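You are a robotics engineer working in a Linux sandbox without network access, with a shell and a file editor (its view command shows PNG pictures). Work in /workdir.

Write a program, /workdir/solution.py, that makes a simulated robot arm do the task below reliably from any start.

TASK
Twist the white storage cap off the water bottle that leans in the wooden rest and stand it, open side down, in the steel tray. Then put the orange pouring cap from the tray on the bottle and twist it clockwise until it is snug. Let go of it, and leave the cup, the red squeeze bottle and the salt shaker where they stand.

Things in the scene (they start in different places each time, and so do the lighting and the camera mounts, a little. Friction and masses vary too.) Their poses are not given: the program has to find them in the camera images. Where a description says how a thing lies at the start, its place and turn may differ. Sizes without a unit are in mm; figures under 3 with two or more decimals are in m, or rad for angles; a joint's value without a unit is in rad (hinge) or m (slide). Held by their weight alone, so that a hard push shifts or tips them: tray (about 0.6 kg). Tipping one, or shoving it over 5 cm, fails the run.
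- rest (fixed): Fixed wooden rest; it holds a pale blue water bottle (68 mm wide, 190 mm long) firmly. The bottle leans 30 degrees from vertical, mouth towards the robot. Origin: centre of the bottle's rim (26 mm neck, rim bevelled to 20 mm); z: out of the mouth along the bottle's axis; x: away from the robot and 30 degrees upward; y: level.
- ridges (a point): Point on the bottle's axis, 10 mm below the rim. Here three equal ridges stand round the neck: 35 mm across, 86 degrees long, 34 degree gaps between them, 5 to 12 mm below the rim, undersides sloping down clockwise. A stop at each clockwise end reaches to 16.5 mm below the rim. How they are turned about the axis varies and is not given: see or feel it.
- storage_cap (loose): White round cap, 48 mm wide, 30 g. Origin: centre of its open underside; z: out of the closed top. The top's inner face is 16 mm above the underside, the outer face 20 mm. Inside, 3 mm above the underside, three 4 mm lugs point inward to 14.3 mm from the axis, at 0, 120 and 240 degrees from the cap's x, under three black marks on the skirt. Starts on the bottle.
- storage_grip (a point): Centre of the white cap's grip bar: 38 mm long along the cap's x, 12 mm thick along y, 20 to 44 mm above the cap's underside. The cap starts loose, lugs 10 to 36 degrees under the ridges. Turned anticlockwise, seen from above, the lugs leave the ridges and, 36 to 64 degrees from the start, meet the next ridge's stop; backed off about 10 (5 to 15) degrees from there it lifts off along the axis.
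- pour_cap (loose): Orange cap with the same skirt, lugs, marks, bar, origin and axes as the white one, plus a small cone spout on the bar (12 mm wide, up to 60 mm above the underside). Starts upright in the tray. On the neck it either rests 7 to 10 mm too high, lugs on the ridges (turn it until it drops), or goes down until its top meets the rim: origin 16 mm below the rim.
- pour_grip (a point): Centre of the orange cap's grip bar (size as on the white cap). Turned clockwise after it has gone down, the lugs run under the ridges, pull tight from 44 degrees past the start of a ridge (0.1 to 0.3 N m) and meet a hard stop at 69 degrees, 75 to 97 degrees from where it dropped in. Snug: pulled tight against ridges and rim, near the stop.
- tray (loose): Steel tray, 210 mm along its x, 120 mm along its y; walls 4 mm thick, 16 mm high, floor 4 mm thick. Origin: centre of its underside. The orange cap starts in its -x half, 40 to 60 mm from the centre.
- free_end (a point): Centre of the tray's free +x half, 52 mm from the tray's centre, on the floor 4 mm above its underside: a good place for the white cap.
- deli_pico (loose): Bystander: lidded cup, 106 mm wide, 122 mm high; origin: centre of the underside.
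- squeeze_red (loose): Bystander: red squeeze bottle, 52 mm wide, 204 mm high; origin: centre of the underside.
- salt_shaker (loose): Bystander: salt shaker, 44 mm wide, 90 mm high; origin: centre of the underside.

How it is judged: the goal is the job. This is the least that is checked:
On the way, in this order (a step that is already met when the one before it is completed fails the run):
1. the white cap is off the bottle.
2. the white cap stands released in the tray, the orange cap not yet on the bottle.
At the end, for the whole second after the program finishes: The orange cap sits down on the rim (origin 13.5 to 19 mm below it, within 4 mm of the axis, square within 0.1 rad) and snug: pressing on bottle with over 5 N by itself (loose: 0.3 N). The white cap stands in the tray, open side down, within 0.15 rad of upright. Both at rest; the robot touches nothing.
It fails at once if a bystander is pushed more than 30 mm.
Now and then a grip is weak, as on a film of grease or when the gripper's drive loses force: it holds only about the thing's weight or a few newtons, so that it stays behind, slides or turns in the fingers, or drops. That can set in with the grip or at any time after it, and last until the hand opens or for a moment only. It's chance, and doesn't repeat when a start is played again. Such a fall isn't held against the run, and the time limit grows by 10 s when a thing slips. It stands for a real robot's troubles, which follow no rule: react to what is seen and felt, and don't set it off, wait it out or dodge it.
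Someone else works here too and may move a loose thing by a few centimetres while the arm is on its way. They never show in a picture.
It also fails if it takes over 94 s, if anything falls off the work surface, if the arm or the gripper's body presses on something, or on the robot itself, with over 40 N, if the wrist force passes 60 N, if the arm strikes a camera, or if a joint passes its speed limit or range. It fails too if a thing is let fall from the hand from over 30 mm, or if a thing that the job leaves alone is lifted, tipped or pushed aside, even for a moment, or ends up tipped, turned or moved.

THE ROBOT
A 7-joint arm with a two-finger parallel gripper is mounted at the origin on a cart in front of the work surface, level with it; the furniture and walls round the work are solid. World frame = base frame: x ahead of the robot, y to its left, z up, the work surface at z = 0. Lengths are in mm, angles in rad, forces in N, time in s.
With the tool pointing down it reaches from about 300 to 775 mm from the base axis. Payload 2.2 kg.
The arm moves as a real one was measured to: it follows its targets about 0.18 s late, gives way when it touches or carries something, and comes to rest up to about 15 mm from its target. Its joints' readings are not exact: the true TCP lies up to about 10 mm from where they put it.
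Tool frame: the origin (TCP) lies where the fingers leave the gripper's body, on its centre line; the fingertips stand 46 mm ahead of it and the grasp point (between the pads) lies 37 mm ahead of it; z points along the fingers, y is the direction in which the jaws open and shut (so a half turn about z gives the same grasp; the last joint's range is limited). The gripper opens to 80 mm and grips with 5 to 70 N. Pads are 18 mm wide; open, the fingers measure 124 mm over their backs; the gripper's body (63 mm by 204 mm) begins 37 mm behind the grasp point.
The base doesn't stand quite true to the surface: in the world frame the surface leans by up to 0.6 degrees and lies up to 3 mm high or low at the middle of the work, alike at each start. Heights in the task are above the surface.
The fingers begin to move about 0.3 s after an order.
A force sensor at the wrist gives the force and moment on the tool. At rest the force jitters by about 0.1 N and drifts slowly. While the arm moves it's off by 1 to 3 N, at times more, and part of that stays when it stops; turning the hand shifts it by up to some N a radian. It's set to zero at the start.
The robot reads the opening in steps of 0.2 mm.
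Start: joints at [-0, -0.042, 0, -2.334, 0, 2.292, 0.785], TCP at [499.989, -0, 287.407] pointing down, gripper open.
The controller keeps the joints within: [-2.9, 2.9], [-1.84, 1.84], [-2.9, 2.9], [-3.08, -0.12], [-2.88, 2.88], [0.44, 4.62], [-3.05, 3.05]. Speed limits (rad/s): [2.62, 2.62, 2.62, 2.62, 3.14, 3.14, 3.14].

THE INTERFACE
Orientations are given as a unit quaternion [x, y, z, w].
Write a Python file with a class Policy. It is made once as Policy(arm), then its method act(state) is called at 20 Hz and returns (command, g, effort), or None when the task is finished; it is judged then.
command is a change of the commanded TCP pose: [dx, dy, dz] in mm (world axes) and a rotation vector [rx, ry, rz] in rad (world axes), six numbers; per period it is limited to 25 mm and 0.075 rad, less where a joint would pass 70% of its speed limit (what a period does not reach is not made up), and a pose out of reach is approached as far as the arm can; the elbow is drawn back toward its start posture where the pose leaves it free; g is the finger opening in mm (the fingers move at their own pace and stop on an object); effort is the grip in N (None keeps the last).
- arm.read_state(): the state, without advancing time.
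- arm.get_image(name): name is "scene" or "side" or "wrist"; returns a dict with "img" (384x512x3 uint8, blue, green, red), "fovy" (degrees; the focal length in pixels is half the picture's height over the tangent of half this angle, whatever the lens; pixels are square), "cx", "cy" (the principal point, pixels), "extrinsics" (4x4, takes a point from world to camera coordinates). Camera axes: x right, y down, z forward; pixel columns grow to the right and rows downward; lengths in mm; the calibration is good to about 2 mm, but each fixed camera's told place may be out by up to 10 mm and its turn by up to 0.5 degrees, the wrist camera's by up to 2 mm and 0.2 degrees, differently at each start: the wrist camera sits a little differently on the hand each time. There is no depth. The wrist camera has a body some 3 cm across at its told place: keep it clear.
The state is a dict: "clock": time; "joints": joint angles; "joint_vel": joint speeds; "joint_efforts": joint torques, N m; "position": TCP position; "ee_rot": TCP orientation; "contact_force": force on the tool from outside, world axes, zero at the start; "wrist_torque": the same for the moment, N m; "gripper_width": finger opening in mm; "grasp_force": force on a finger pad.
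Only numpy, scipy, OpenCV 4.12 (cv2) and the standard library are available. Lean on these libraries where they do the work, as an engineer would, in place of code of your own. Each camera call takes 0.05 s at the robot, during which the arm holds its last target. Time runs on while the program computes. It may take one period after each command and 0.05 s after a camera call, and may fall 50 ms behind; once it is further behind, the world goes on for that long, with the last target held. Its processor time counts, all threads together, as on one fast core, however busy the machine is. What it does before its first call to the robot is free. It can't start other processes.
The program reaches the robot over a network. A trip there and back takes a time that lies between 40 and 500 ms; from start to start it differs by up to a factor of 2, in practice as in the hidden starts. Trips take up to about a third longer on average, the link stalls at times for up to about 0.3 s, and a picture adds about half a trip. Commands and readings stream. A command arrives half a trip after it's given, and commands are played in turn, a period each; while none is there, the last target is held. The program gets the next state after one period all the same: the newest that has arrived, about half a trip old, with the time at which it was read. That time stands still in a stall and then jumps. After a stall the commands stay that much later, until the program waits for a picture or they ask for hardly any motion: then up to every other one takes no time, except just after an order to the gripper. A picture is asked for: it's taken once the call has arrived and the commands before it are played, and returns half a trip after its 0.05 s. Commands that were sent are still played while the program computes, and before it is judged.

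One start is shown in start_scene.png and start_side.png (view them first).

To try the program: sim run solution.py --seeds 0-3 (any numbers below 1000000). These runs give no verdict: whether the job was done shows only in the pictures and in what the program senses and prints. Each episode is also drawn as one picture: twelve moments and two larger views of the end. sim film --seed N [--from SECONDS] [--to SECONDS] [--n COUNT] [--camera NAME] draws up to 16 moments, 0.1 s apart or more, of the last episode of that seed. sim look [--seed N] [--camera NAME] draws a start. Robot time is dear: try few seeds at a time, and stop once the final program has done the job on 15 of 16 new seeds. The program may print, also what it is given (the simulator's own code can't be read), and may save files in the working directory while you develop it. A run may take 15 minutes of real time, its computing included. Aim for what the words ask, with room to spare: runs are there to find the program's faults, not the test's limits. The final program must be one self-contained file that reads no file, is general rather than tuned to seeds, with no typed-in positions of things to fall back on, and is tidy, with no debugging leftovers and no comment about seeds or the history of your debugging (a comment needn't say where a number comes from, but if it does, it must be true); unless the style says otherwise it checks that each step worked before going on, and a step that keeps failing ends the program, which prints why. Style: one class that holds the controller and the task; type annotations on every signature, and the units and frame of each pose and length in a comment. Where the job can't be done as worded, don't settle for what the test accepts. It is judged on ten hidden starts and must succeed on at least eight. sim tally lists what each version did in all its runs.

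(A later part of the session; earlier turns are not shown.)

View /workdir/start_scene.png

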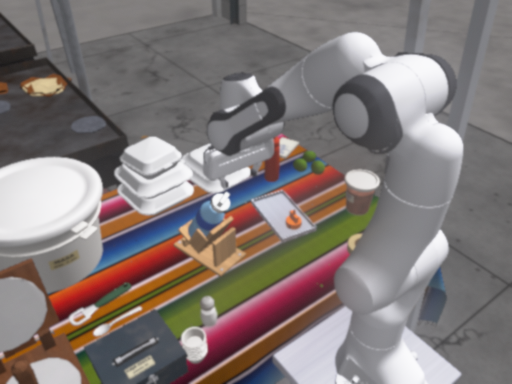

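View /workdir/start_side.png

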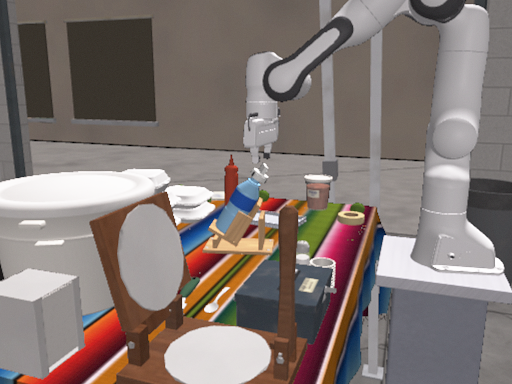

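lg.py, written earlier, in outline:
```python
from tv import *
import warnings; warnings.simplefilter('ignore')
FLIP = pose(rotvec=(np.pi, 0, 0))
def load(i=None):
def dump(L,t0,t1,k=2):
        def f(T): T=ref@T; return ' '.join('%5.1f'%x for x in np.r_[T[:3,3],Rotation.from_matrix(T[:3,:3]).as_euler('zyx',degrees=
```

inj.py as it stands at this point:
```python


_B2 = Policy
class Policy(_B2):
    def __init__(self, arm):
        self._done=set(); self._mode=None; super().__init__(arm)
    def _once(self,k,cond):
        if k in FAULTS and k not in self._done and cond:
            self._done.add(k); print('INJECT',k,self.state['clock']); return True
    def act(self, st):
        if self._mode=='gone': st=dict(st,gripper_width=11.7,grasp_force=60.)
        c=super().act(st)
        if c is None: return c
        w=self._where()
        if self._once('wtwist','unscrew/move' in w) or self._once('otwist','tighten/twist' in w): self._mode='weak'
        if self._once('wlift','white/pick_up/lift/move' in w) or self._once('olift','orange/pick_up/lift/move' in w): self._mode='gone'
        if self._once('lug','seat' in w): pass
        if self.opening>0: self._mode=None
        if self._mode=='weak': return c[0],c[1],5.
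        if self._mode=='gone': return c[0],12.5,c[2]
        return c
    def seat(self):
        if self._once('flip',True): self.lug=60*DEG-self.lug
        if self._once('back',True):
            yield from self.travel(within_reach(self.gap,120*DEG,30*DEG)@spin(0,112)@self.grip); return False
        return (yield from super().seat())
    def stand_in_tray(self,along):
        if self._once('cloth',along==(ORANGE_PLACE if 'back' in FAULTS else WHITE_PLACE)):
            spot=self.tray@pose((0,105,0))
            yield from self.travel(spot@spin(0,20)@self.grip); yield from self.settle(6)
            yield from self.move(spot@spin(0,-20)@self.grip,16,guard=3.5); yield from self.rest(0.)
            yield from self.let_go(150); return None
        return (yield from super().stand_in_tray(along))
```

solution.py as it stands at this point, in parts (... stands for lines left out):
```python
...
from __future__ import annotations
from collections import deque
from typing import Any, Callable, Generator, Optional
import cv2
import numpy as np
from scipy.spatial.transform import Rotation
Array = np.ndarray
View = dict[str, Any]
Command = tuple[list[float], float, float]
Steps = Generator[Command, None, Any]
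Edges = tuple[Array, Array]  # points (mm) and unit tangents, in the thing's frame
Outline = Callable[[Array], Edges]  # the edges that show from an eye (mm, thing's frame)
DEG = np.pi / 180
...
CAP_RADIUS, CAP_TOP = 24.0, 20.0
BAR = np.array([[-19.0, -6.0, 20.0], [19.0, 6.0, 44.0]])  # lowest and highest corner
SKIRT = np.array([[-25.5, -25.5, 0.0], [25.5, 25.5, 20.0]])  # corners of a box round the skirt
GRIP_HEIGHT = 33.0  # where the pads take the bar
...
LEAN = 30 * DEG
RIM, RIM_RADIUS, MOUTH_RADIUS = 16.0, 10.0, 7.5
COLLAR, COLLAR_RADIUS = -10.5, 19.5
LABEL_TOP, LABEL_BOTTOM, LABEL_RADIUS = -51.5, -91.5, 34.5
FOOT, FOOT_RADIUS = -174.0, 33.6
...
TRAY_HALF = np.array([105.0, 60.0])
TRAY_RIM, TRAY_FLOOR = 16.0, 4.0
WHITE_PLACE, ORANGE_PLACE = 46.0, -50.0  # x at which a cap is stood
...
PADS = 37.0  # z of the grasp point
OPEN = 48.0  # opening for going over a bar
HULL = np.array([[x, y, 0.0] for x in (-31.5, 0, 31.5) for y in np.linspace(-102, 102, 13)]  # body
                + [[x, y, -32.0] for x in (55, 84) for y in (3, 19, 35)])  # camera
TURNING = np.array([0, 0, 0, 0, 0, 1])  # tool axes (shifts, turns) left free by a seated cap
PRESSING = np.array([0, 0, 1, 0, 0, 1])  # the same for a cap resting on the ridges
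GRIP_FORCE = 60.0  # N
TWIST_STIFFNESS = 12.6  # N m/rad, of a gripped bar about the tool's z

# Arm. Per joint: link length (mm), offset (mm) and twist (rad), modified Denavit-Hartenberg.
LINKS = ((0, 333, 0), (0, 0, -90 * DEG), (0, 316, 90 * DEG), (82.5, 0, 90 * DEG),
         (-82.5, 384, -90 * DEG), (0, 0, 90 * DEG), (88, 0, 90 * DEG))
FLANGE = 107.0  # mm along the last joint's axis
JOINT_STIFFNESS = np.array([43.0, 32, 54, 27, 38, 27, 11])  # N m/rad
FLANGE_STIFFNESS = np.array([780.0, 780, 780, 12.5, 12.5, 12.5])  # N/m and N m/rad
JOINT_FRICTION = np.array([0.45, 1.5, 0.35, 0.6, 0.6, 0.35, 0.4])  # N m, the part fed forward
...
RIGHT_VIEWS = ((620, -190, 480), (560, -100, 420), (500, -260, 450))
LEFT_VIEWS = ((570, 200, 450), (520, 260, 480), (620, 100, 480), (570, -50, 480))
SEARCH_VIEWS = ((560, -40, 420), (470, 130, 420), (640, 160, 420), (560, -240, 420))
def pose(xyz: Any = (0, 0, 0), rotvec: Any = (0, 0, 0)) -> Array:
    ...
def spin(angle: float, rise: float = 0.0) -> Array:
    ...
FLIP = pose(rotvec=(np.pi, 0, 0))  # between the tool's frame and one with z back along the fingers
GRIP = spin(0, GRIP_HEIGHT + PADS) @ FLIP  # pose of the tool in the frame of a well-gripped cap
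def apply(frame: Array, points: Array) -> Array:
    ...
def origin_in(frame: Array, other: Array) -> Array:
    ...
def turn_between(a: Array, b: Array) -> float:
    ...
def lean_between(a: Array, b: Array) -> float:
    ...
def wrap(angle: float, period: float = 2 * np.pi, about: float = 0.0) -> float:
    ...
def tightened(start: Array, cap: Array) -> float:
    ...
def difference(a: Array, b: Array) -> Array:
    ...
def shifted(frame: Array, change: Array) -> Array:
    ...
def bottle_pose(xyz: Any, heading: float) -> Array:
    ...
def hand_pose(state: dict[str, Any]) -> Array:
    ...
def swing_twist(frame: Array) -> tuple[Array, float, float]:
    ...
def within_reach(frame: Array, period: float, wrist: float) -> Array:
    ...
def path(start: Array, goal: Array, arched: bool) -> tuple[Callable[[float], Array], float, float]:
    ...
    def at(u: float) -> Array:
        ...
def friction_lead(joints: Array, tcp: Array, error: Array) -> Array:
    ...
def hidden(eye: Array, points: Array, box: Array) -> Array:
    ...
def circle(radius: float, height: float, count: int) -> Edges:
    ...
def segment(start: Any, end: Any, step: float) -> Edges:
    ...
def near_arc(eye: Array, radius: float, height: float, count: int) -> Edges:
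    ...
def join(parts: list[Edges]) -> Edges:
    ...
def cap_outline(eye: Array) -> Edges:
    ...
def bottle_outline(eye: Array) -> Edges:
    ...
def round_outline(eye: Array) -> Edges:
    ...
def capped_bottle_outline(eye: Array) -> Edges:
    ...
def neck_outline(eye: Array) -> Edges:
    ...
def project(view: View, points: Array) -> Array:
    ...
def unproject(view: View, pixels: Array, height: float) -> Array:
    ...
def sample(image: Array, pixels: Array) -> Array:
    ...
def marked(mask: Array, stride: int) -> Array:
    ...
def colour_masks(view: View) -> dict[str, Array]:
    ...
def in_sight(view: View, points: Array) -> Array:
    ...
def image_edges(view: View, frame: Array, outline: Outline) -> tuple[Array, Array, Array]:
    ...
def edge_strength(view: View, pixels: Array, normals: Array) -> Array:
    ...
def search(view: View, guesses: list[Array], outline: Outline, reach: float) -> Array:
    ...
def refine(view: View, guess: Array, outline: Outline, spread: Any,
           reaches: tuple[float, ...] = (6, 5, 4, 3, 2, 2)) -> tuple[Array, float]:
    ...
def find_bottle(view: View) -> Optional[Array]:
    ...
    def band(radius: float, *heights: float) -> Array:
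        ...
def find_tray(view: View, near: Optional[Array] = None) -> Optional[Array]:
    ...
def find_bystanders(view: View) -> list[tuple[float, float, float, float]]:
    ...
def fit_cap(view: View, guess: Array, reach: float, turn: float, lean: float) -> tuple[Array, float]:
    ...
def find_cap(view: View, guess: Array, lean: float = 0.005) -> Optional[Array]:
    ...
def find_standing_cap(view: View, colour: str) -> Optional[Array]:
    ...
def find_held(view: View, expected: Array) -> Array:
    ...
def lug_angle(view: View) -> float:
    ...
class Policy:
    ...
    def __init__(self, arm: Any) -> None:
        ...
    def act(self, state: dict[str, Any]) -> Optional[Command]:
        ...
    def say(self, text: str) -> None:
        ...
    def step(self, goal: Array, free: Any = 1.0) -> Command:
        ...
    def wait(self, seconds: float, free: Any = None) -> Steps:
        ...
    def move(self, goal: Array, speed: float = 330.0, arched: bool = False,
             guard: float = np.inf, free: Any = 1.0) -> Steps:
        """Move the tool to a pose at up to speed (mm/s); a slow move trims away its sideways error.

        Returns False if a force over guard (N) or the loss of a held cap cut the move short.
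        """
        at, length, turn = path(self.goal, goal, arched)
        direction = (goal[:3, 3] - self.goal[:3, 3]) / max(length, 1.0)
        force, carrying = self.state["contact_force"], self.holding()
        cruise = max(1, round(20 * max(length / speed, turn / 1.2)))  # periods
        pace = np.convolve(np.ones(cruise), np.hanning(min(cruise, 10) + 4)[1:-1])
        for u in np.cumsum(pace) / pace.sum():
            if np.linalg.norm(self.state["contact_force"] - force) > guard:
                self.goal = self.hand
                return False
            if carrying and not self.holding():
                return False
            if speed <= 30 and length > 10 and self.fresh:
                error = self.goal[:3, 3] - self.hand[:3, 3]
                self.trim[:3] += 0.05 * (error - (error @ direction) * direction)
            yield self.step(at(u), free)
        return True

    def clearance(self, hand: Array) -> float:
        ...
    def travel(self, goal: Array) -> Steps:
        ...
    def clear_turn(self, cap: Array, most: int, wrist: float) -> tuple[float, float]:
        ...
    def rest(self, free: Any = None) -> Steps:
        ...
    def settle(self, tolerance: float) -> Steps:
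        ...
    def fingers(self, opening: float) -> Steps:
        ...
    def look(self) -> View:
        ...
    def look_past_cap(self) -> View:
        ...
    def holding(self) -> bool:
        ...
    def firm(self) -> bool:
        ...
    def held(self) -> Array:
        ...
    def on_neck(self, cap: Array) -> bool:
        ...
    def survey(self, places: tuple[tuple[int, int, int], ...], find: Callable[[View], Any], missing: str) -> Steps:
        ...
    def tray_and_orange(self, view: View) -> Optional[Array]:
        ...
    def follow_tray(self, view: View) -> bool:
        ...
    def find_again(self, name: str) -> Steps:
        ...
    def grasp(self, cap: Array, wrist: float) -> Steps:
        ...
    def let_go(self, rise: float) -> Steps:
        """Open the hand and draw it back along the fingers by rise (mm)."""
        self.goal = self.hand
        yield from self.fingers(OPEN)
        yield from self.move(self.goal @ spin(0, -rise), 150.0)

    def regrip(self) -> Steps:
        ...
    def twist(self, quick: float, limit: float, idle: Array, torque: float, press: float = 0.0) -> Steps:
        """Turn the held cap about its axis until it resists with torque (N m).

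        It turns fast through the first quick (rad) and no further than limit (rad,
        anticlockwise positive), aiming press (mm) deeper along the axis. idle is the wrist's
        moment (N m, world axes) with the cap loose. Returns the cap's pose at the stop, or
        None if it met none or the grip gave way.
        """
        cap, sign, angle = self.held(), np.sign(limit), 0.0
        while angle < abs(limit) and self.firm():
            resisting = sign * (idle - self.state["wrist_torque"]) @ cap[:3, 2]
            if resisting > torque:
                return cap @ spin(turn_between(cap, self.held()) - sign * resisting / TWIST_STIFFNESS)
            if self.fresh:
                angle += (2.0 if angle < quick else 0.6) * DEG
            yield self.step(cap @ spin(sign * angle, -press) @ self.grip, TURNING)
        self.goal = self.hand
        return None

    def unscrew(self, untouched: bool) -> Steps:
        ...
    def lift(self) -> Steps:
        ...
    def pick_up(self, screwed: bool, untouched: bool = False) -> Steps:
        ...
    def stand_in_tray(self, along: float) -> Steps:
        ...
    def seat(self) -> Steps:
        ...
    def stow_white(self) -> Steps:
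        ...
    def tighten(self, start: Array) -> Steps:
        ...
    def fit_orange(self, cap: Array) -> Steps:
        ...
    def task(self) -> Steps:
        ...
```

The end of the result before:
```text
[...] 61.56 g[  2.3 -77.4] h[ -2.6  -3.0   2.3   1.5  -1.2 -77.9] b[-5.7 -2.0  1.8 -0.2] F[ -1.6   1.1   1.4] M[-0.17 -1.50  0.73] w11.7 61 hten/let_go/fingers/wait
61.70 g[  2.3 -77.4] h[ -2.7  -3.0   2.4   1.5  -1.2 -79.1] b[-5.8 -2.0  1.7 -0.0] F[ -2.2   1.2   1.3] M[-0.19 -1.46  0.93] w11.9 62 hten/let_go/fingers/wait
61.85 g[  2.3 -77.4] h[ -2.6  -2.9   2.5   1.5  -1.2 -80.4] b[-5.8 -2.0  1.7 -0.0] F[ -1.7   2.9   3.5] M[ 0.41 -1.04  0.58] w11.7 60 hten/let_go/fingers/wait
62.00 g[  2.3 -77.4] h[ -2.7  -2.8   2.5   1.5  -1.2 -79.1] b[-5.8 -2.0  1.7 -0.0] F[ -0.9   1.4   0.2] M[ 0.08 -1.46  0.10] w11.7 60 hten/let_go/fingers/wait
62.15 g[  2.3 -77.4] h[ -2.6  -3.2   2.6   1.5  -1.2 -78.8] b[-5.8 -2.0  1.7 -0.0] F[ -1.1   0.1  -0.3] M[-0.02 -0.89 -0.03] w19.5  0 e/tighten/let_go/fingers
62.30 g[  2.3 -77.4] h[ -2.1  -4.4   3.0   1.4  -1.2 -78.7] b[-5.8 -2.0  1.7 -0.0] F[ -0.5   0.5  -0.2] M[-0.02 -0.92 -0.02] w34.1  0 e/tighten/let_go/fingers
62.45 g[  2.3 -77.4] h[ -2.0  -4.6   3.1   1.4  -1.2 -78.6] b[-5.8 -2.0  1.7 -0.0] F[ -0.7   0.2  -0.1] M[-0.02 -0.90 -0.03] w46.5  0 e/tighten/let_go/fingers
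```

```bash
cd /workdir && python3 - <<'E'
s=open('solution.py').read()
a=s[s.index('        moment (N m, world axes) with the cap loose.'):s.index('        self.goal = self.hand\n        return None\n\n    def unscrew')]
b='''        moment (N m, world axes) with the cap loose. The hand tilts with any bending moment,
        which would make the cap bind. Returns the cap's pose at the stop, or None if it met
        none or the grip gave way.
        """
        cap, sign, angle = self.held(), np.sign(limit), 0.0
        tilt = np.zeros(2)  # rad, about the cap's x and y
        while angle < abs(limit) and self.firm():
            moment = (self.state["wrist_torque"] - idle) @ cap[:3, :3]  # N m, cap's frame
            if -sign * moment[2] > torque:
                return cap @ spin(turn_between(cap, self.held()) + moment[2] / TWIST_STIFFNESS)
            if self.fresh:
                angle += (2.0 if angle < quick else 0.6) * DEG
                bending = moment[:2] - np.clip(moment[:2], -0.2, 0.2)  # less the sensor's drift
                tilt = np.clip(tilt + TILT_GAIN * bending, -6 * DEG, 6 * DEG)
            yield self.step(cap @ pose(rotvec=(*tilt, 0)) @ spin(sign * angle, -press) @ self.grip, TURNING)
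'''
s=s.replace(a,b).replace("TWIST_STIFFNESS = 12.6  # N m/rad, of a gripped bar about the tool's z\n","TWIST_STIFFNESS = 12.6  # N m/rad, of a gripped bar about the tool's z\nTILT_GAIN = 0.003  # rad per period and N m, by which a twisting hand gives way to bending\n")
open('solution.py','w').write(s)
E
cat > tw.py <<'E'
from lg import *
V,L=load(sys.argv[1] if len(sys.argv)>1 else -1)
tw=[l for l in L if 'tighten/twist' in l[3]]
dump(L,tw[0][0]['clock'],tw[-1][0]['clock']+1,3)
E
cat solution.py devtail.py > dev.py && sim run dev.py --seeds 206 && python3 tw.py
```

```text
seed 206: ran (67.59 s, 1.87 s of it while the program computed)
  peaks (forces smoothed over 0.04 s; joint_speed as a share of its limit): {'wrist_N': 14.68, 'joint_speed': 0.61}
  printed:
    log 218308_15
     20.2 s  the white cap met its stop after 38 degrees
     35.4 s  the white cap stands in the tray at x 50, y -2 mm, leaning 0.02 rad
     65.9 s  the orange cap is turned 85 degrees and -0.6 mm from where it dropped in; stop felt
     65.9 s  done
seed 206 drawn, picture: /workdir/pics/film_59_206.png
1 run
54.41 g[  0.0   0.0] h[ -0.1   0.0   3.0  -0.1   0.0   2.0] b[-6.2 -3.1 -0.5 -0.7] F[  0.2   1.7   6.3] M[ 0.37 -1.16  0.05] w11.7 60 fit_orange/tighten/twist
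54.88 g[ -0.0  -6.0] h[ -0.2  -0.0   3.0  -0.0   0.0   2.0] b[-5.9 -2.3  1.4 -0.6] F[  0.2   1.6   6.9] M[ 0.41 -1.18  0.05] w11.7 60 fit_orange/tighten/twist
55.03 g[ -0.0 -12.0] h[ -0.2  -0.1   3.0  -0.1   0.0   1.0] b[-6.1 -2.2  1.5 -0.5] F[ -0.0   1.5   5.9] M[ 0.33 -1.03  0.07] w11.7 60 fit_orange/tighten/twist
55.18 g[ -0.0 -18.0] h[ -0.2  -0.3   3.1  -0.0   0.1  -3.2] b[-6.3 -2.2  1.4 -0.5] F[ -0.4   0.9   4.0] M[ 0.28 -0.93  0.05] w11.7 60 fit_orange/tighten/twist
55.33 g[ -0.0 -24.0] h[ -0.4  -0.5   3.0   0.2   0.1  -8.6] b[-6.3 -2.1  1.6 -0.5] F[ -0.7   1.6   5.8] M[ 0.39 -0.98  0.05] w11.7 60 fit_orange/tighten/twist
55.48 g[ -0.0 -30.0] h[ -0.6  -0.8   3.1   0.4   0.2 -14.4] b[-6.3 -1.9  2.0 -0.5] F[ -0.8   1.1   6.4] M[ 0.37 -1.00  0.05] w11.7 60 fit_orange/tighten/twist
55.63 g[ -0.0 -36.0] h[ -0.7  -1.0   3.1   0.6   0.3 -20.2] b[-6.2 -1.8  2.4 -0.5] F[ -0.1   1.6   5.9] M[ 0.35 -0.99  0.04] w11.7 60 fit_orange/tighten/twist
55.77 g[ -0.0 -42.0] h[ -0.7  -1.0   3.1   0.8   0.3 -25.7] b[-6.1 -1.8  2.7 -0.6] F[ -0.5   1.7   5.4] M[ 0.29 -1.00  0.04] w11.7 60 fit_orange/tighten/twist
55.94 g[ -0.0 -48.0] h[ -0.8  -1.2   3.0   0.9   0.2 -32.2] b[-5.9 -1.9  2.8 -0.8] F[  0.6   0.6   4.6] M[ 0.24 -1.24  0.07] w11.7 60 fit_orange/tighten/twist
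56.09 g[ -0.0 -54.0] h[ -0.9  -1.5   3.0   1.1   0.1 -38.0] b[-5.8 -1.9  2.9 -1.0] F[  0.5   0.4   1.5] M[ 0.09 -1.37  0.11] w11.7 60 fit_orange/tighten/twist
56.23 g[ -0.0 -60.0] h[ -1.1  -1.7   2.9   1.3  -0.2 -43.7] b[-5.6 -1.9  3.0 -1.1] F[  0.7   0.9   0.8] M[ 0.06 -1.32  0.15] w11.7 60 fit_orange/tighten/twist
56.38 g[ -0.0 -64.6] h[ -1.2  -2.2   2.8   1.3  -0.5 -49.3] b[-5.5 -1.8  3.0 -1.1] F[ -2.4  -2.2  -3.4] M[-0.57 -0.93  0.17] w11.7 60 fit_orange/tighten/twist
56.49 g[ -0.0 -66.4] h[ -1.3  -2.4   2.7   1.3  -0.7 -53.6] b[-5.4 -1.8  2.8 -1.1] F[  0.5   0.5   1.1] M[-0.08 -1.81  0.30] w11.7 60 fit_orange/tighten/twist
56.68 g[ -0.0 -67.6] h[ -1.3  -2.6   2.6   1.3  -0.9 -60.7] b[-5.4 -1.9  2.5 -1.1] F[  0.6   0.6   2.7] M[-0.15 -1.63  0.21] w11.7 60 fit_orange/tighten/twist
56.83 g[ -0.0 -69.4] h[ -1.4  -2.7   2.6   1.3  -1.0 -63.3] b[-5.3 -1.9  2.4 -1.1] F[ -0.6  -1.2  -2.0] M[-0.63 -1.54  0.15] w11.7 60 fit_orange/tighten/twist
56.99 g[ -0.1 -71.2] h[ -1.4  -2.9   2.5   1.3  -1.3 -65.0] b[-5.2 -1.8  2.5 -1.1] F[  0.9   0.4   3.1] M[-0.14 -2.15  0.28] w11.7 61 fit_orange/tighten/twist
57.12 g[ -0.1 -73.0] h[ -1.5  -2.9   2.5   1.3  -1.4 -66.1] b[-5.2 -1.8  2.7 -1.1] F[  0.9   0.7   2.9] M[-0.14 -2.12  0.40] w11.7 61 fit_orange/tighten/twist
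57.25 g[ -0.1 -74.8] h[ -1.8  -2.8   2.5   1.3  -1.5 -67.5] b[-5.1 -1.7  3.0 -1.1] F[ -0.8  -1.0   0.6] M[-0.53 -1.82  0.32] w11.7 61 fit_orange/tighten/twist
57.43 g[ -0.1 -76.6] h[ -2.4  -2.8   2.5   1.2  -1.9 -69.5] b[-5.1 -1.7  3.1 -1.1] F[  0.7  -0.3   1.9] M[-0.34 -2.05  0.42] w11.7 61 fit_orange/tighten/twist
57.59 g[ -0.2 -78.4] h[ -3.1  -2.6   2.4   1.1  -2.3 -71.7] b[-5.1 -1.7  3.1 -1.1] F[  0.9   1.5   8.6] M[ 0.24 -2.18  0.17] w11.7 60 fit_orange/tighten/twist
57.73 g[ -0.2 -80.2] h[ -3.5  -2.3   2.3   0.9  -2.6 -73.5] b[-5.2 -1.8  3.0 -1.1] F[  0.8   1.4   7.6] M[ 0.10 -2.07  0.28] w11.7 61 fit_orange/tighten/twist
57.87 g[ -0.3 -82.0] h[ -4.0  -2.0   2.3   0.6  -2.9 -74.8] b[-5.3 -1.8  3.0 -1.1] F[  1.7   1.5   7.0] M[ 0.10 -2.11  0.46] w11.7 61 fit_orange/tighten/twist
58.02 g[  2.3 -73.4] h[ -4.6  -1.8   2.2   0.4  -3.3 -76.4] b[-5.8 -1.7  2.0  0.4] F[  1.9   2.1   8.0] M[ 0.20 -1.99  0.52] w11.7 61 orange/tighten/rest/wait
58.17 g[  2.3 -73.4] h[ -5.5  -1.5   2.2   0.4  -3.8 -78.2] b[-6.0 -1.5  1.7  0.8] F[  0.0   2.2   6.5] M[ 0.14 -1.74  0.45] w11.7 60 orange/tighten/rest/wait
58.34 g[  2.3 -73.4] h[ -6.4  -0.9   2.1   0.4  -4.2 -80.2] b[-6.2 -1.4  1.8  0.8] F[  0.7   3.0   7.0] M[ 0.46 -1.92  0.22] w11.7 60 fit_orange/tighten/rest
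58.48 g[  2.3 -73.4] h[ -5.8  -0.8   2.2   0.5  -3.9 -77.9] b[-6.2 -1.4  1.7  0.8] F[ -2.6   2.9   4.1] M[ 0.50 -1.23 -0.12] w11.7 60 fit_orange/tighten/rest
58.64 g[  2.3 -73.4] h[ -5.3  -0.7   2.3   0.5  -3.5 -75.4] b[-6.0 -1.6  1.6  0.9] F[ -1.4   2.4   3.8] M[ 0.39 -1.27 -0.13] w11.7 60 fit_orange/tighten/rest
58.78 g[  2.3 -73.4] h[ -5.3  -0.7   2.3   0.5  -3.5 -74.9] b[-6.0 -1.6  1.6  0.9] F[ -1.5   2.8   4.0] M[ 0.45 -1.29 -0.12] w11.7 60 fit_orange/tighten/rest
58.92 g[ -0.7 -76.6] h[ -5.2  -0.6   2.3   0.5  -3.5 -74.7] b[-5.6 -2.2  1.7 -0.6] F[ -1.7   2.4   3.5] M[ 0.41 -1.26 -0.12] w11.7 60 fit_orange/tighten/twist
59.08 g[ -0.7 -78.4] h[ -5.2  -0.6   2.3   0.5  -3.5 -74.6] b[-5.6 -2.2  1.7 -0.8] F[ -1.8   2.3   3.1] M[ 0.35 -1.25 -0.15] w11.7 60 fit_orange/tighten/twist
59.23 g[ -0.7 -80.2] h[ -5.2  -0.5   2.2   0.5  -3.4 -74.6] b[-5.6 -2.2  1.8 -0.9] F[ -0.7   1.1   4.7] M[ 0.14 -1.54 -0.07] w11.7 60 fit_orange/tighten/twist
59.38 g[ -0.8 -82.0] h[ -5.3  -0.4   2.2   0.6  -3.4 -76.0] b[-5.6 -2.2  1.8 -1.0] F[ -1.4   1.1   4.3] M[ 0.13 -1.67  0.04] w11.7 60 fit_orange/tighten/twist
59.54 g[ -0.8 -83.8] h[ -5.3  -0.4   2.2   0.6  -3.4 -77.9] b[-5.5 -2.1  1.9 -1.0] F[ -1.2   1.2   4.4] M[ 0.06 -1.54  0.12] w11.7 60 fit_orange/tighten/twist
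59.67 g[ -0.8 -85.6] h[ -5.4  -0.5   2.2   0.6  -3.4 -79.3] b[-5.5 -2.1  2.0 -1.1] F[ -2.3  -0.4   0.3] M[-0.34 -1.35  0.15] w11.7 60 fit_orange/tighten/twist
59.82 g[ -0.8 -87.4] h[ -5.4  -0.6   2.3   0.5  -3.4 -80.7] b[-5.4 -2.0  2.2 -1.1] F[ -2.2  -1.0  -1.6] M[-0.51 -1.22  0.30] w11.7 60 fit_orange/tighten/twist
59.98 g[ -0.8 -89.2] h[ -5.7  -0.6   2.3   0.5  -3.5 -82.3] b[-5.3 -1.9  2.4 -1.1] F[ -2.0   0.2  -1.3] M[-0.32 -1.07  0.42] w11.7 60 fit_orange/tighten/twist
60.13 g[ -0.8 -91.0] h[ -6.1  -0.3   2.2   0.5  -3.6 -84.0] b[-5.3 -1.9  2.4 -1.1] F[  0.7   2.6   5.9] M[ 0.31 -1.77  0.56] w11.7 61 fit_orange/tighten/twist
60.28 g[  2.2 -81.7] h[ -6.3  -0.3   2.2   0.5  -3.7 -85.3] b[-5.9 -1.7  1.7  0.6] F[  2.0   2.9   7.3] M[ 0.43 -2.05  0.80] w11.7 61 orange/tighten/rest/wait
60.43 g[  2.2 -81.7] h[ -5.3   0.8   2.4   0.6  -3.9 -87.0] b[-6.0 -1.5  1.6  0.8] F[ -0.8   2.6   2.7] M[ 0.29 -0.97  0.41] w11.7 60 fit_orange/tighten/rest
60.57 g[  2.2 -81.7] h[ -5.3   1.0   2.3   0.6  -4.0 -88.0] b[-6.1 -1.4  1.6  0.9] F[  1.5   3.9   3.3] M[ 0.58 -1.92  0.58] w11.7 61 fit_orange/tighten/rest
60.73 g[  2.2 -81.7] h[ -5.2   1.0   2.3   0.6  -4.0 -84.4] b[-6.1 -1.5  1.6  0.9] F[  0.2   2.5   2.2] M[ 0.34 -1.59 -0.07] w11.7 60 fit_orange/tighten/rest
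60.89 g[  2.2 -81.7] h[ -5.1   1.0   2.3   0.6  -4.0 -83.2] b[-6.0 -1.6  1.6  0.9] F[ -1.0   1.4   0.5] M[ 0.14 -1.30 -0.11] w11.7 60 fit_orange/tighten/rest
61.03 g[ -0.7 -83.5] h[ -5.1   1.0   2.3   0.6  -3.9 -82.9] b[-5.8 -1.9  1.6  0.0] F[ -1.3   1.4   0.3] M[ 0.09 -1.28 -0.10] w11.7 60 fit_orange/tighten/twist
61.16 g[ -0.7 -85.3] h[ -5.1   1.0   2.3   0.6  -3.9 -82.8] b[-5.6 -2.2  1.7 -0.8] F[ -1.1   1.5   0.4] M[ 0.10 -1.31 -0.09] w11.7 60 fit_orange/tighten/twist
61.33 g[ -0.7 -87.1] h[ -5.1   1.1   2.3   0.6  -3.9 -82.8] b[-5.5 -2.3  1.8 -1.0] F[ -0.8   0.7   0.4] M[-0.07 -1.40 -0.10] w11.7 60 fit_orange/tighten/twist
61.48 g[ -0.7 -88.9] h[ -5.1   1.1   2.3   0.6  -3.9 -83.6] b[-5.4 -2.3  1.9 -1.1] F[ -0.1   1.2   0.9] M[-0.14 -1.56  0.17] w11.7 60 fit_orange/tighten/twist
61.63 g[ -0.7 -90.7] h[ -5.2   1.1   2.3   0.6  -3.9 -85.3] b[-5.4 -2.2  2.0 -1.1] F[  2.2   3.0   5.5] M[ 0.34 -2.16  0.15] w11.7 60 fit_orange/tighten/twist
61.78 g[ -0.8 -92.5] h[ -5.1   1.2   2.2   0.6  -3.9 -86.7] b[-5.5 -2.1  2.1 -1.1] F[  2.0   3.2   5.6] M[ 0.30 -2.12  0.42] w11.7 61 fit_orange/tighten/twist
61.92 g[  2.2 -85.1] h[ -5.2   1.2   2.2   0.6  -3.9 -87.8] b[-5.8 -1.9  1.9 -0.1] F[  1.1   2.6   5.0] M[ 0.17 -2.00  0.64] w11.7 61 orange/tighten/rest/wait
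62.08 g[  2.2 -85.1] h[ -5.4   1.2   2.2   0.6  -4.2 -89.0] b[-6.0 -1.6  1.7  0.7] F[  2.2   3.5   6.6] M[ 0.44 -2.12  0.95] w11.7 61 orange/tighten/rest/wait
62.24 g[  2.2 -85.1] h[ -5.8   1.1   2.2   0.6  -4.5 -90.0] b[-6.0 -1.5  1.7  0.8] F[  0.1   3.7   5.4] M[ 0.46 -1.53  1.16] w11.7 62 fit_orange/tighten/rest
62.38 g[  2.2 -85.1] h[ -5.5   1.1   2.2   0.6  -4.3 -87.4] b[-6.0 -1.5  1.7  0.8] F[ -1.5   1.9   2.6] M[ 0.14 -1.18  0.36] w11.7 60 fit_orange/tighten/rest
62.53 g[  2.2 -85.1] h[ -5.4   1.0   2.3   0.6  -4.1 -85.8] b[-6.0 -1.7  1.6  0.8] F[ -2.4  -0.1  -2.4] M[-0.32 -1.01  0.15] w11.7 60 fit_orange/tighten/rest
62.69 g[ -0.7 -86.2] h[ -5.4   1.0   2.3   0.6  -4.1 -85.6] b[-5.8 -2.0  1.7 -0.0] F[ -0.8   0.7  -1.7] M[-0.11 -1.48  0.12] w11.7 60 fit_orange/tighten/twist
62.83 g[ -0.7 -88.0] h[ -5.4   1.0   2.3   0.6  -4.1 -85.6] b[-5.5 -2.2  1.7 -0.8] F[ -1.2   0.4  -2.1] M[-0.21 -1.38  0.09] w11.7 60 fit_orange/tighten/twist
62.98 g[ -0.7 -89.8] h[ -5.4   1.0   2.2   0.6  -4.1 -85.6] b[-5.4 -2.3  1.9 -1.1] F[ -1.0   0.2  -0.3] M[-0.28 -1.46  0.09] w11.7 60 fit_orange/tighten/twist
63.10 g[ -0.7 -91.7] h[ -5.4   1.1   2.2   0.6  -4.1 -86.0] b[-5.3 -2.2  2.0 -1.1] F[ -0.3   0.7   0.1] M[-0.27 -1.52  0.29] w11.7 60 fit_orange/tighten/twist
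63.28 g[  2.2 -87.4] h[ -5.4   1.1   2.2   0.6  -4.1 -87.4] b[-5.5 -2.0  1.9 -0.6] F[ -0.1   1.4   2.1] M[-0.17 -1.67  0.67] w11.7 61 hten/let_go/fingers/wait
63.42 g[  2.2 -87.4] h[ -5.4   1.1   2.2   0.6  -4.1 -88.4] b[-5.7 -2.0  1.7 -0.1] F[ -1.0   0.2  -0.4] M[-0.46 -1.34  0.86] w11.7 61 hten/let_go/fingers/wait
63.58 g[  2.2 -87.4] h[ -5.4   1.0   2.3   0.6  -4.1 -89.3] b[-5.8 -2.0  1.6 -0.0] F[ -0.0   3.1   3.1] M[ 0.37 -1.55  0.91] w11.7 61 hten/let_go/fingers/wait
63.74 g[  2.2 -87.4] h[ -5.4   1.0   2.3   0.6  -4.1 -88.0] b[-5.8 -2.0  1.6 -0.0] F[ -0.9   2.1   1.1] M[ 0.07 -1.45  0.56] w11.7 61 hten/let_go/fingers/wait
63.89 g[  2.2 -87.4] h[ -5.4   0.7   2.3   0.6  -4.1 -87.9] b[-5.8 -2.0  1.6 -0.0] F[ -0.6   0.1   0.0] M[ 0.01 -0.84 -0.02] w20.8  0 e/tighten/let_go/fingers
63.99 g[  2.2 -87.4] h[ -5.2   0.3   2.5   0.6  -4.1 -87.8] b[-5.8 -2.0  1.6 -0.0] F[ -0.2  -0.1  -0.0] M[ 0.00 -0.86 -0.02] w30.7  0 e/tighten/let_go/fingers
64.18 g[  2.2 -87.4] h[ -5.1   0.1   2.6   0.6  -4.1 -87.8] b[-5.8 -2.0  1.6 -0.0] F[ -0.4   0.3  -0.2] M[ 0.02 -0.85 -0.02] w46.7  0 e/tighten/let_go/fingers
```

```bash
cd /workdir && awk 'length>120' solution.py; md5sum solution.py; sim run solution.py --seeds 300-307 | grep -v drawn
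```

```text
25dca617aa699b1ad7c2106139145f3c  solution.py
seed 300: ran (59.73 s, 0.81 s of it while the program computed)
  peaks (forces smoothed over 0.04 s; joint_speed as a share of its limit): {'wrist_N': 9.32, 'joint_speed': 0.62}
  printed:
     13.9 s  the white cap met its stop after 52 degrees
     27.0 s  the white cap stands in the tray at x 47, y -3 mm, leaning 0.02 rad
     35.2 s  the grip is not sound; gripping again
     58.1 s  the orange cap is turned 85 degrees and -0.3 mm from where it dropped in; stop felt
     58.1 s  done
seed 301: ran (69.66 s, 2.15 s of it while the program computed)
  peaks (forces smoothed over 0.04 s; joint_speed as a share of its limit): {'wrist_N': 13.34, 'joint_speed': 0.58}
  printed:
     19.4 s  the grip is not sound; gripping again
     25.6 s  the white cap met its stop after 57 degrees
     40.2 s  the white cap stands in the tray at x 49, y -1 mm, leaning 0.03 rad
     67.3 s  the orange cap is turned 86 degrees and -1.3 mm from where it dropped in; stop felt
     67.3 s  done
seed 302: ran (54.52 s, 0.72 s of it while the program computed)
  peaks (forces smoothed over 0.04 s; joint_speed as a share of its limit): {'wrist_N': 8.05, 'joint_speed': 0.62}
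  printed:
     13.4 s  the white cap met its stop after 39 degrees
     27.4 s  the white cap stands in the tray at x 51, y -4 mm, leaning 0.01 rad
     53.0 s  the orange cap is turned 85 degrees and -0.3 mm from where it dropped in; stop felt
     53.0 s  done
seed 303: ran (56.81 s, 0.85 s of it while the program computed)
  peaks (forces smoothed over 0.04 s; joint_speed as a share of its limit): {'wrist_N': 10.72, 'joint_speed': 0.59}
  printed:
     15.0 s  the white cap met its stop after 58 degrees
     28.4 s  the white cap stands in the tray at x 48, y -2 mm, leaning 0.01 rad
     55.2 s  the orange cap is turned 86 degrees and +0.1 mm from where it dropped in; stop felt
     55.2 s  done
seed 304: ran (64.19 s, 0.83 s of it while the program computed)
  peaks (forces smoothed over 0.04 s; joint_speed as a share of its limit): {'wrist_N': 9.22, 'joint_speed': 0.44}
  printed:
     14.7 s  the grip is not sound; gripping again
     21.0 s  the white cap met its stop after 63 degrees
     36.8 s  the white cap stands in the tray at x 46, y -2 mm, leaning 0.02 rad
     62.5 s  the orange cap is turned 86 degrees and +0.6 mm from where it dropped in; stop felt
     62.5 s  done
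seed 305: ran (60.83 s, 0.9 s of it while the program computed)
  peaks (forces smoothed over 0.04 s; joint_speed as a share of its limit): {'wrist_N': 10.78, 'joint_speed': 0.63}
  printed:
     15.8 s  the white cap met its stop after 55 degrees
     30.2 s  the white cap stands in the tray at x 49, y -2 mm, leaning 0.01 rad
     59.0 s  the orange cap is turned 86 degrees and +0.5 mm from where it dropped in; stop felt
     59.0 s  done
seed 306: ran (63.34 s, 1.43 s of it while the program computed)
  peaks (forces smoothed over 0.04 s; joint_speed as a share of its limit): {'wrist_N': 11.83, 'joint_speed': 0.44}
  printed:
     15.1 s  the white cap met its stop after 39 degrees
     30.2 s  the white cap stands in the tray at x 48, y -2 mm, leaning 0.01 rad
     61.7 s  the orange cap is turned 99 degrees and -1.2 mm from where it dropped in; stop felt
     61.7 s  done
seed 307: ran (69.74 s, 0.77 s of it while the program computed)
  peaks (forces smoothed over 0.04 s; joint_speed as a share of its limit): {'wrist_N': 10.7, 'joint_speed': 0.52}
  printed:
     16.3 s  the grip is not sound; gripping again
     21.8 s  the grip is not sound; gripping again
     26.9 s  the white cap met its stop after 47 degrees
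     41.8 s  the white cap stands in the tray at x 45, y -4 mm, leaning 0.03 rad
     68.0 s  the orange cap is turned 86 degrees and -1.4 mm from where it dropped in; stop felt
     68.0 s  done
8 run
```

```bash
cd /workdir && sim film --seed 306 --from 48 --to 63 --n 16 --camera wrist; sim run solution.py --seeds 308-315 | grep -v drawn
```

```text
picture: /workdir/pics/part_8_306.png
seed 308: ran (57.26 s, 0.96 s of it while the program computed)
  peaks (forces smoothed over 0.04 s; joint_speed as a share of its limit): {'wrist_N': 8.11, 'joint_speed': 0.62}
  printed:
     16.0 s  the white cap met its stop after 53 degrees
     29.0 s  the white cap stands in the tray at x 45, y -3 mm, leaning 0.02 rad
     55.5 s  the orange cap is turned 87 degrees and +0.4 mm from where it dropped in; stop felt
     55.5 s  done
seed 309: ran (59.38 s, 1.38 s of it while the program computed)
  peaks (forces smoothed over 0.04 s; joint_speed as a share of its limit): {'wrist_N': 9.89, 'joint_speed': 0.52}
  printed:
     16.1 s  the white cap met its stop after 46 degrees
     29.9 s  the white cap stands in the tray at x 48, y -3 mm, leaning 0.02 rad
     57.6 s  the orange cap is turned 86 degrees and -0.1 mm from where it dropped in; stop felt
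     57.6 s  done
seed 310: ran (56.29 s, 0.98 s of it while the program computed)
  peaks (forces smoothed over 0.04 s; joint_speed as a share of its limit): {'wrist_N': 6.72, 'joint_speed': 0.53}
  printed:
     14.3 s  the white cap met its stop after 51 degrees
     28.2 s  the white cap stands in the tray at x 45, y -3 mm, leaning 0.02 rad
     54.7 s  the orange cap is turned 86 degrees and +0.7 mm from where it dropped in; stop felt
     54.7 s  done
seed 311: ran (56.28 s, 0.47 s of it while the program computed)
  peaks (forces smoothed over 0.04 s; joint_speed as a share of its limit): {'wrist_N': 10.31, 'joint_speed': 0.44}
  printed:
     14.9 s  the white cap met its stop after 39 degrees
     28.6 s  the white cap stands in the tray at x 50, y -2 mm, leaning 0.01 rad
     54.7 s  the orange cap is turned 86 degrees and +0.1 mm from where it dropped in; stop felt
     54.7 s  done
seed 312: ran (62.0 s, 0.91 s of it while the program computed)
  peaks (forces smoothed over 0.04 s; joint_speed as a share of its limit): {'wrist_N': 12.32, 'joint_speed': 0.42}
  printed:
     18.2 s  the white cap met its stop after 55 degrees
     32.6 s  the white cap stands in the tray at x 47, y -2 mm, leaning 0.02 rad
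     60.4 s  the orange cap is turned 85 degrees and -0.2 mm from where it dropped in; stop felt
     60.4 s  done
seed 313: ran (56.48 s, 1.01 s of it while the program computed)
  peaks (forces smoothed over 0.04 s; joint_speed as a share of its limit): {'wrist_N': 9.4, 'joint_speed': 0.63}
  printed:
     16.0 s  the white cap met its stop after 57 degrees
     28.6 s  the white cap stands in the tray at x 46, y -2 mm, leaning 0.01 rad
     54.8 s  the orange cap is turned 86 degrees and -0.4 mm from where it dropped in; stop felt
     54.8 s  done
seed 314: ran (81.33 s, 0.93 s of it while the program computed)
  peaks (forces smoothed over 0.04 s; joint_speed as a share of its limit): {'wrist_N': 9.21, 'joint_speed': 0.55}
  printed:
     14.0 s  the grip is not sound; gripping again
     20.8 s  the grip is not sound; gripping again
     24.5 s  the grip is not sound; gripping again
     26.7 s  the white cap is not in the hand as it should be; looking for it
     39.7 s  the white cap met its stop after 54 degrees
     53.4 s  the white cap stands in the tray at x 44, y -3 mm, leaning 0.02 rad
     79.6 s  the orange cap is turned 86 degrees and -0.4 mm from where it dropped in; stop felt
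     79.6 s  done
seed 315: ran (54.14 s, 0.91 s of it while the program computed)
  peaks (forces smoothed over 0.04 s; joint_speed as a share of its limit): {'wrist_N': 12.15, 'joint_speed': 0.63}
  printed:
     14.1 s  the white cap met its stop after 44 degrees
     27.5 s  the white cap stands in the tray at x 43, y -5 mm, leaning 0.01 rad
     52.5 s  the orange cap is turned 87 degrees and -0.1 mm from where it dropped in; stop felt
     52.5 s  done
8 run
```

View /workdir/pics/part_8_306.png

```bash
cd /workdir && sim film --seed 314 --from 10 --to 40 --n 16 --camera wrist; sim tally | tail -6
```

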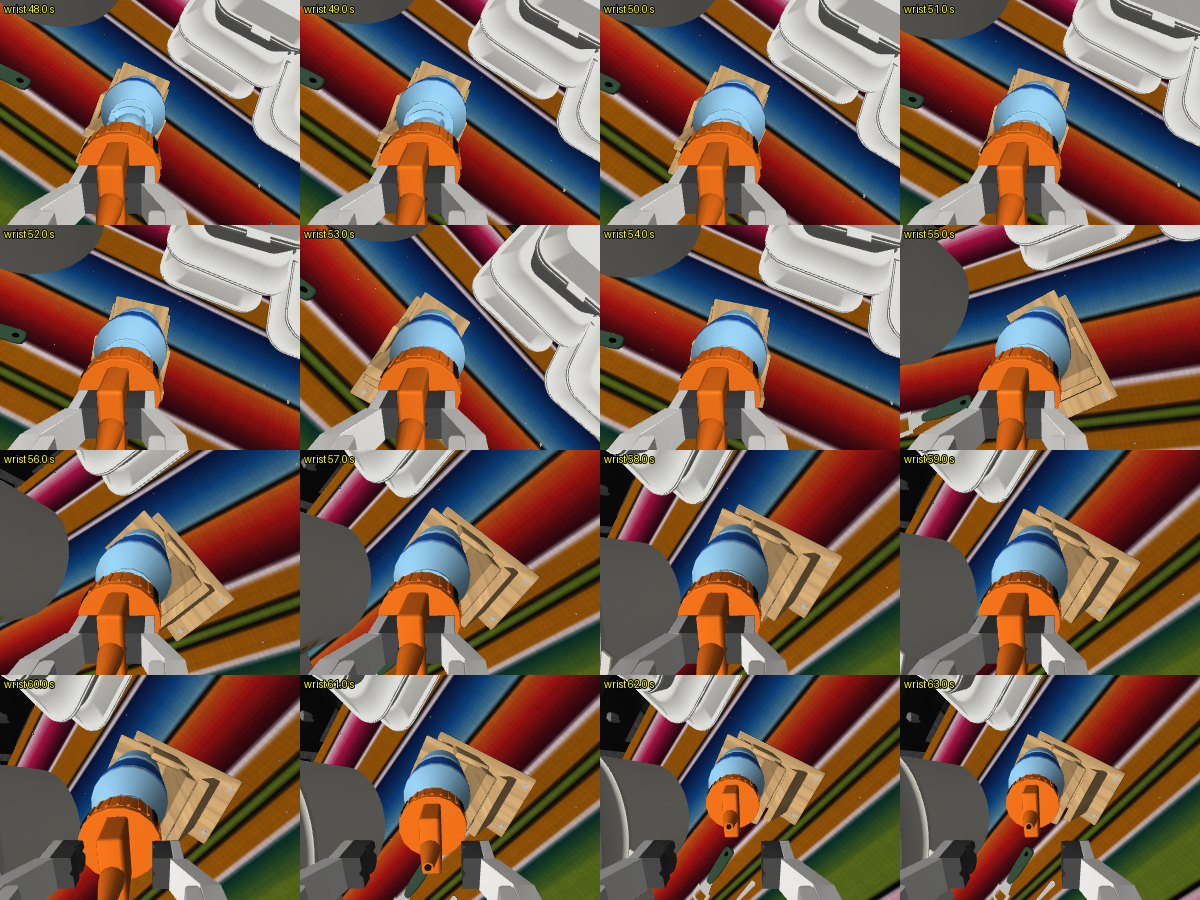

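```text
picture: /workdir/pics/part_9_314.png
version 17, dev.py: 1 runs, on seeds 106; peak wrist force 24 N, highest fall 0 mm, largest shift of a thing to be left alone 0 mm
version 18, solution.py: 16 runs, on seeds 200-215; peak wrist force 16 N, highest fall 0 mm, largest shift of a thing to be left alone 0 mm
version 19, dev.py: 1 runs, on seeds 206; peak wrist force 8 N, highest fall 0 mm, largest shift of a thing to be left alone 0 mm
version 20, dev.py: 1 runs, on seeds 206; peak wrist force 10 N, highest fall 0 mm, largest shift of a thing to be left alone 0 mm
version 21, dev.py: 1 runs, on seeds 206; peak wrist force 15 N, highest fall 0 mm, largest shift of a thing to be left alone 0 mm
version 22, solution.py as it stands: 16 runs, on seeds 300-315; peak wrist force 13 N, highest fall 0 mm, largest shift of a thing to be left alone 0 mm
```

View /workdir/pics/part_9_314.png

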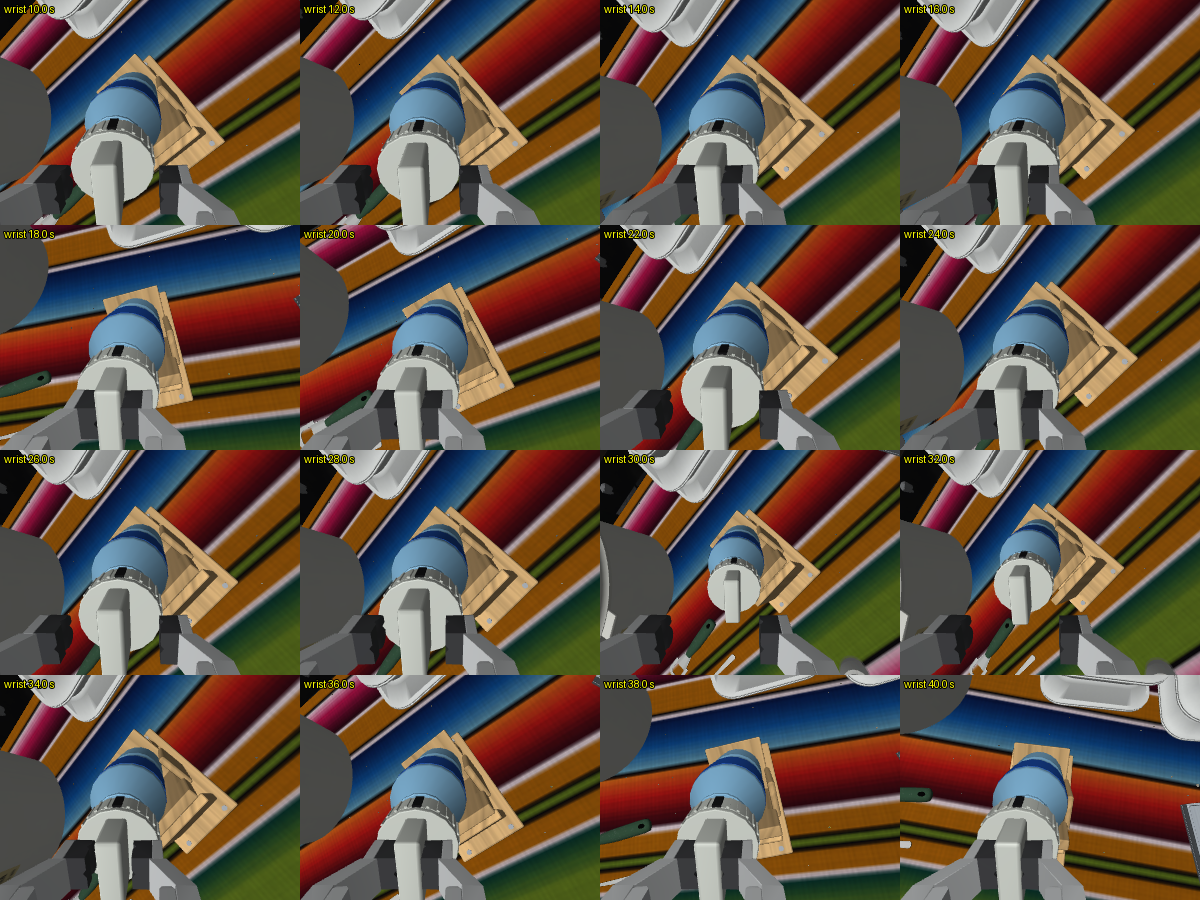

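```bash
cd /workdir && python3 - <<'E'
import cv2,glob,numpy as np
fs=sorted(glob.glob('pics/film_*_3[01][0-9].png'),key=lambda f:f[-7:])
T=[]
for f in fs:
    im=cv2.imread(f)
    side=im[675+130:675+330,600+190:600+450]; wr=cv2.resize(im[675+130:675+330,110:410],(180,120))
    s1=im[450:675,900:1200][60:180,60:240]
    t=np.hstack([cv2.resize(side,(312,240)),np.vstack([wr,s1])])
    cv2.putText(t,f[-7:-4],(5,20),0,.7,(0,255,255),2);T.append(t)
print(len(T));cv2.imwrite('pics/ends.png',np.vstack([np.hstack(T[i:i+4]) for i in range(0,16,4)]))
E
md5sum solution.py; grep -niE "seed|debug|open\(|pickle|^import|^from" solution.py
```

View /workdir/pics/ends.png

```text
16
25dca617aa699b1ad7c2106139145f3c  solution.py
11:from __future__ import annotations
13:from collections import deque
14:from typing import Any, Callable, Generator, Optional
16:import cv2
17:import numpy as np
18:from scipy.spatial.transform import Rotation
```

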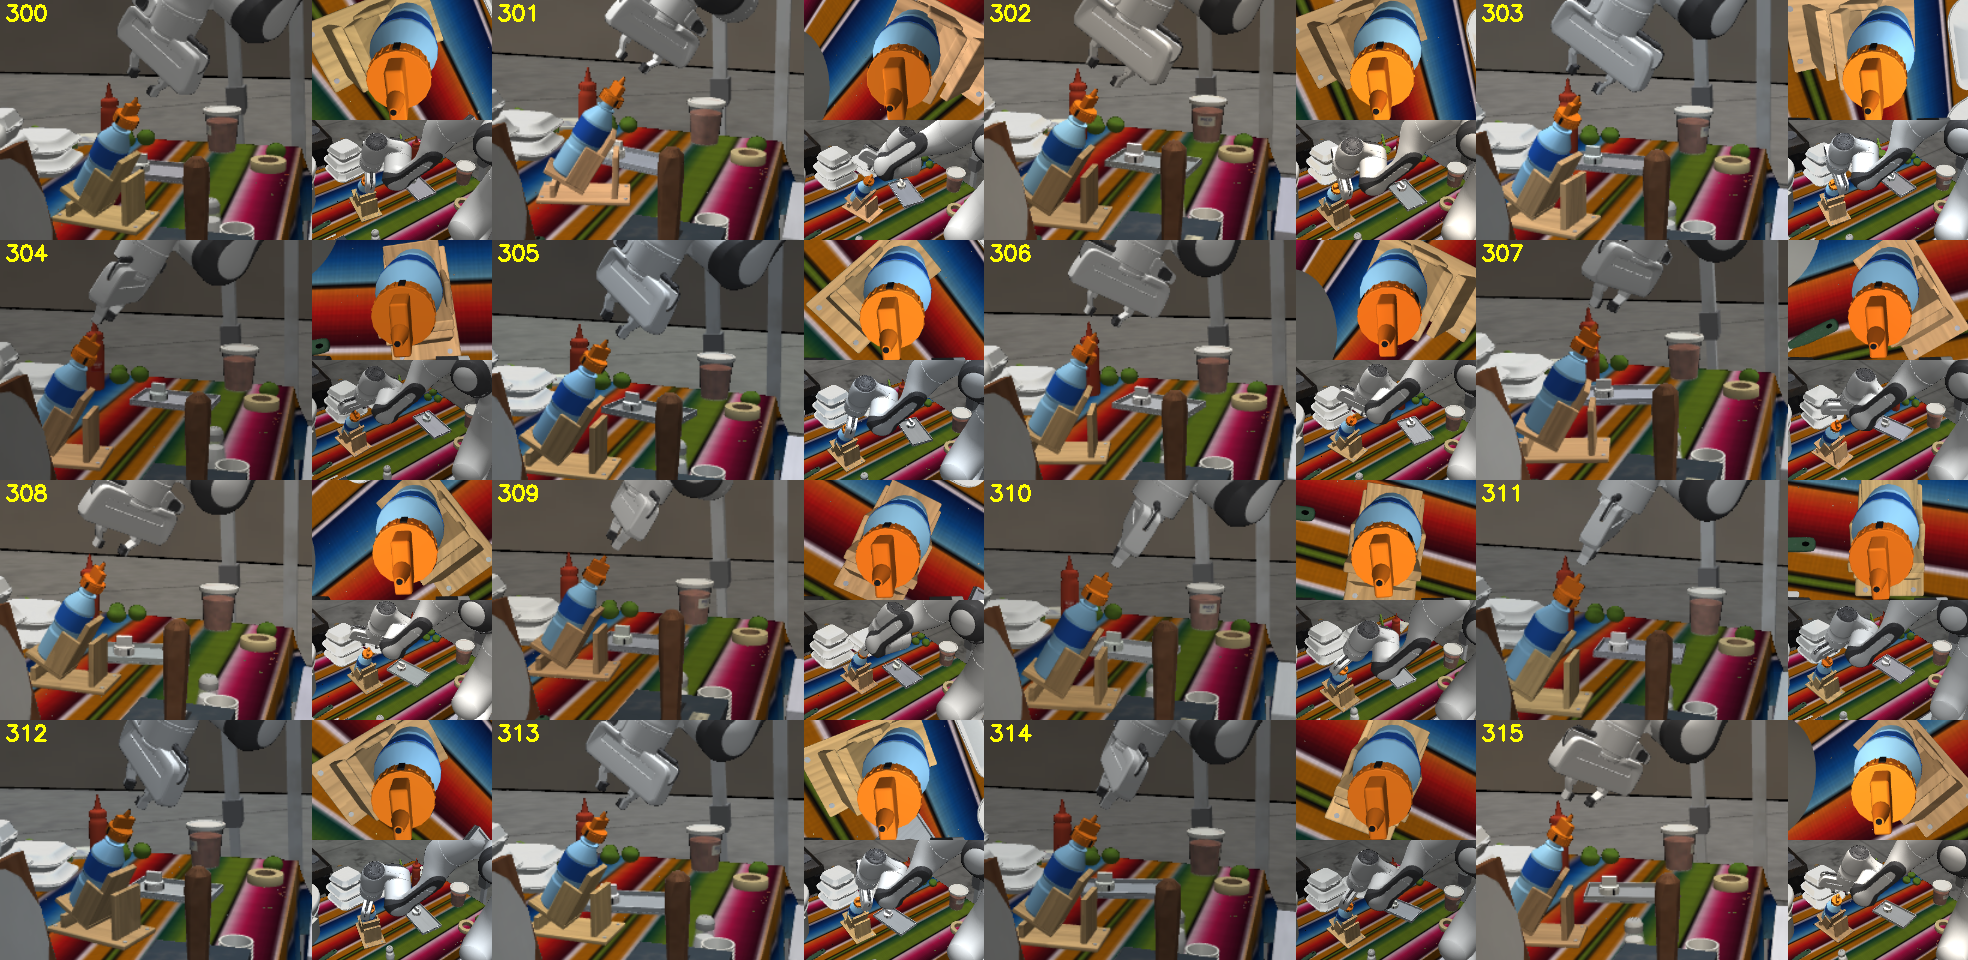

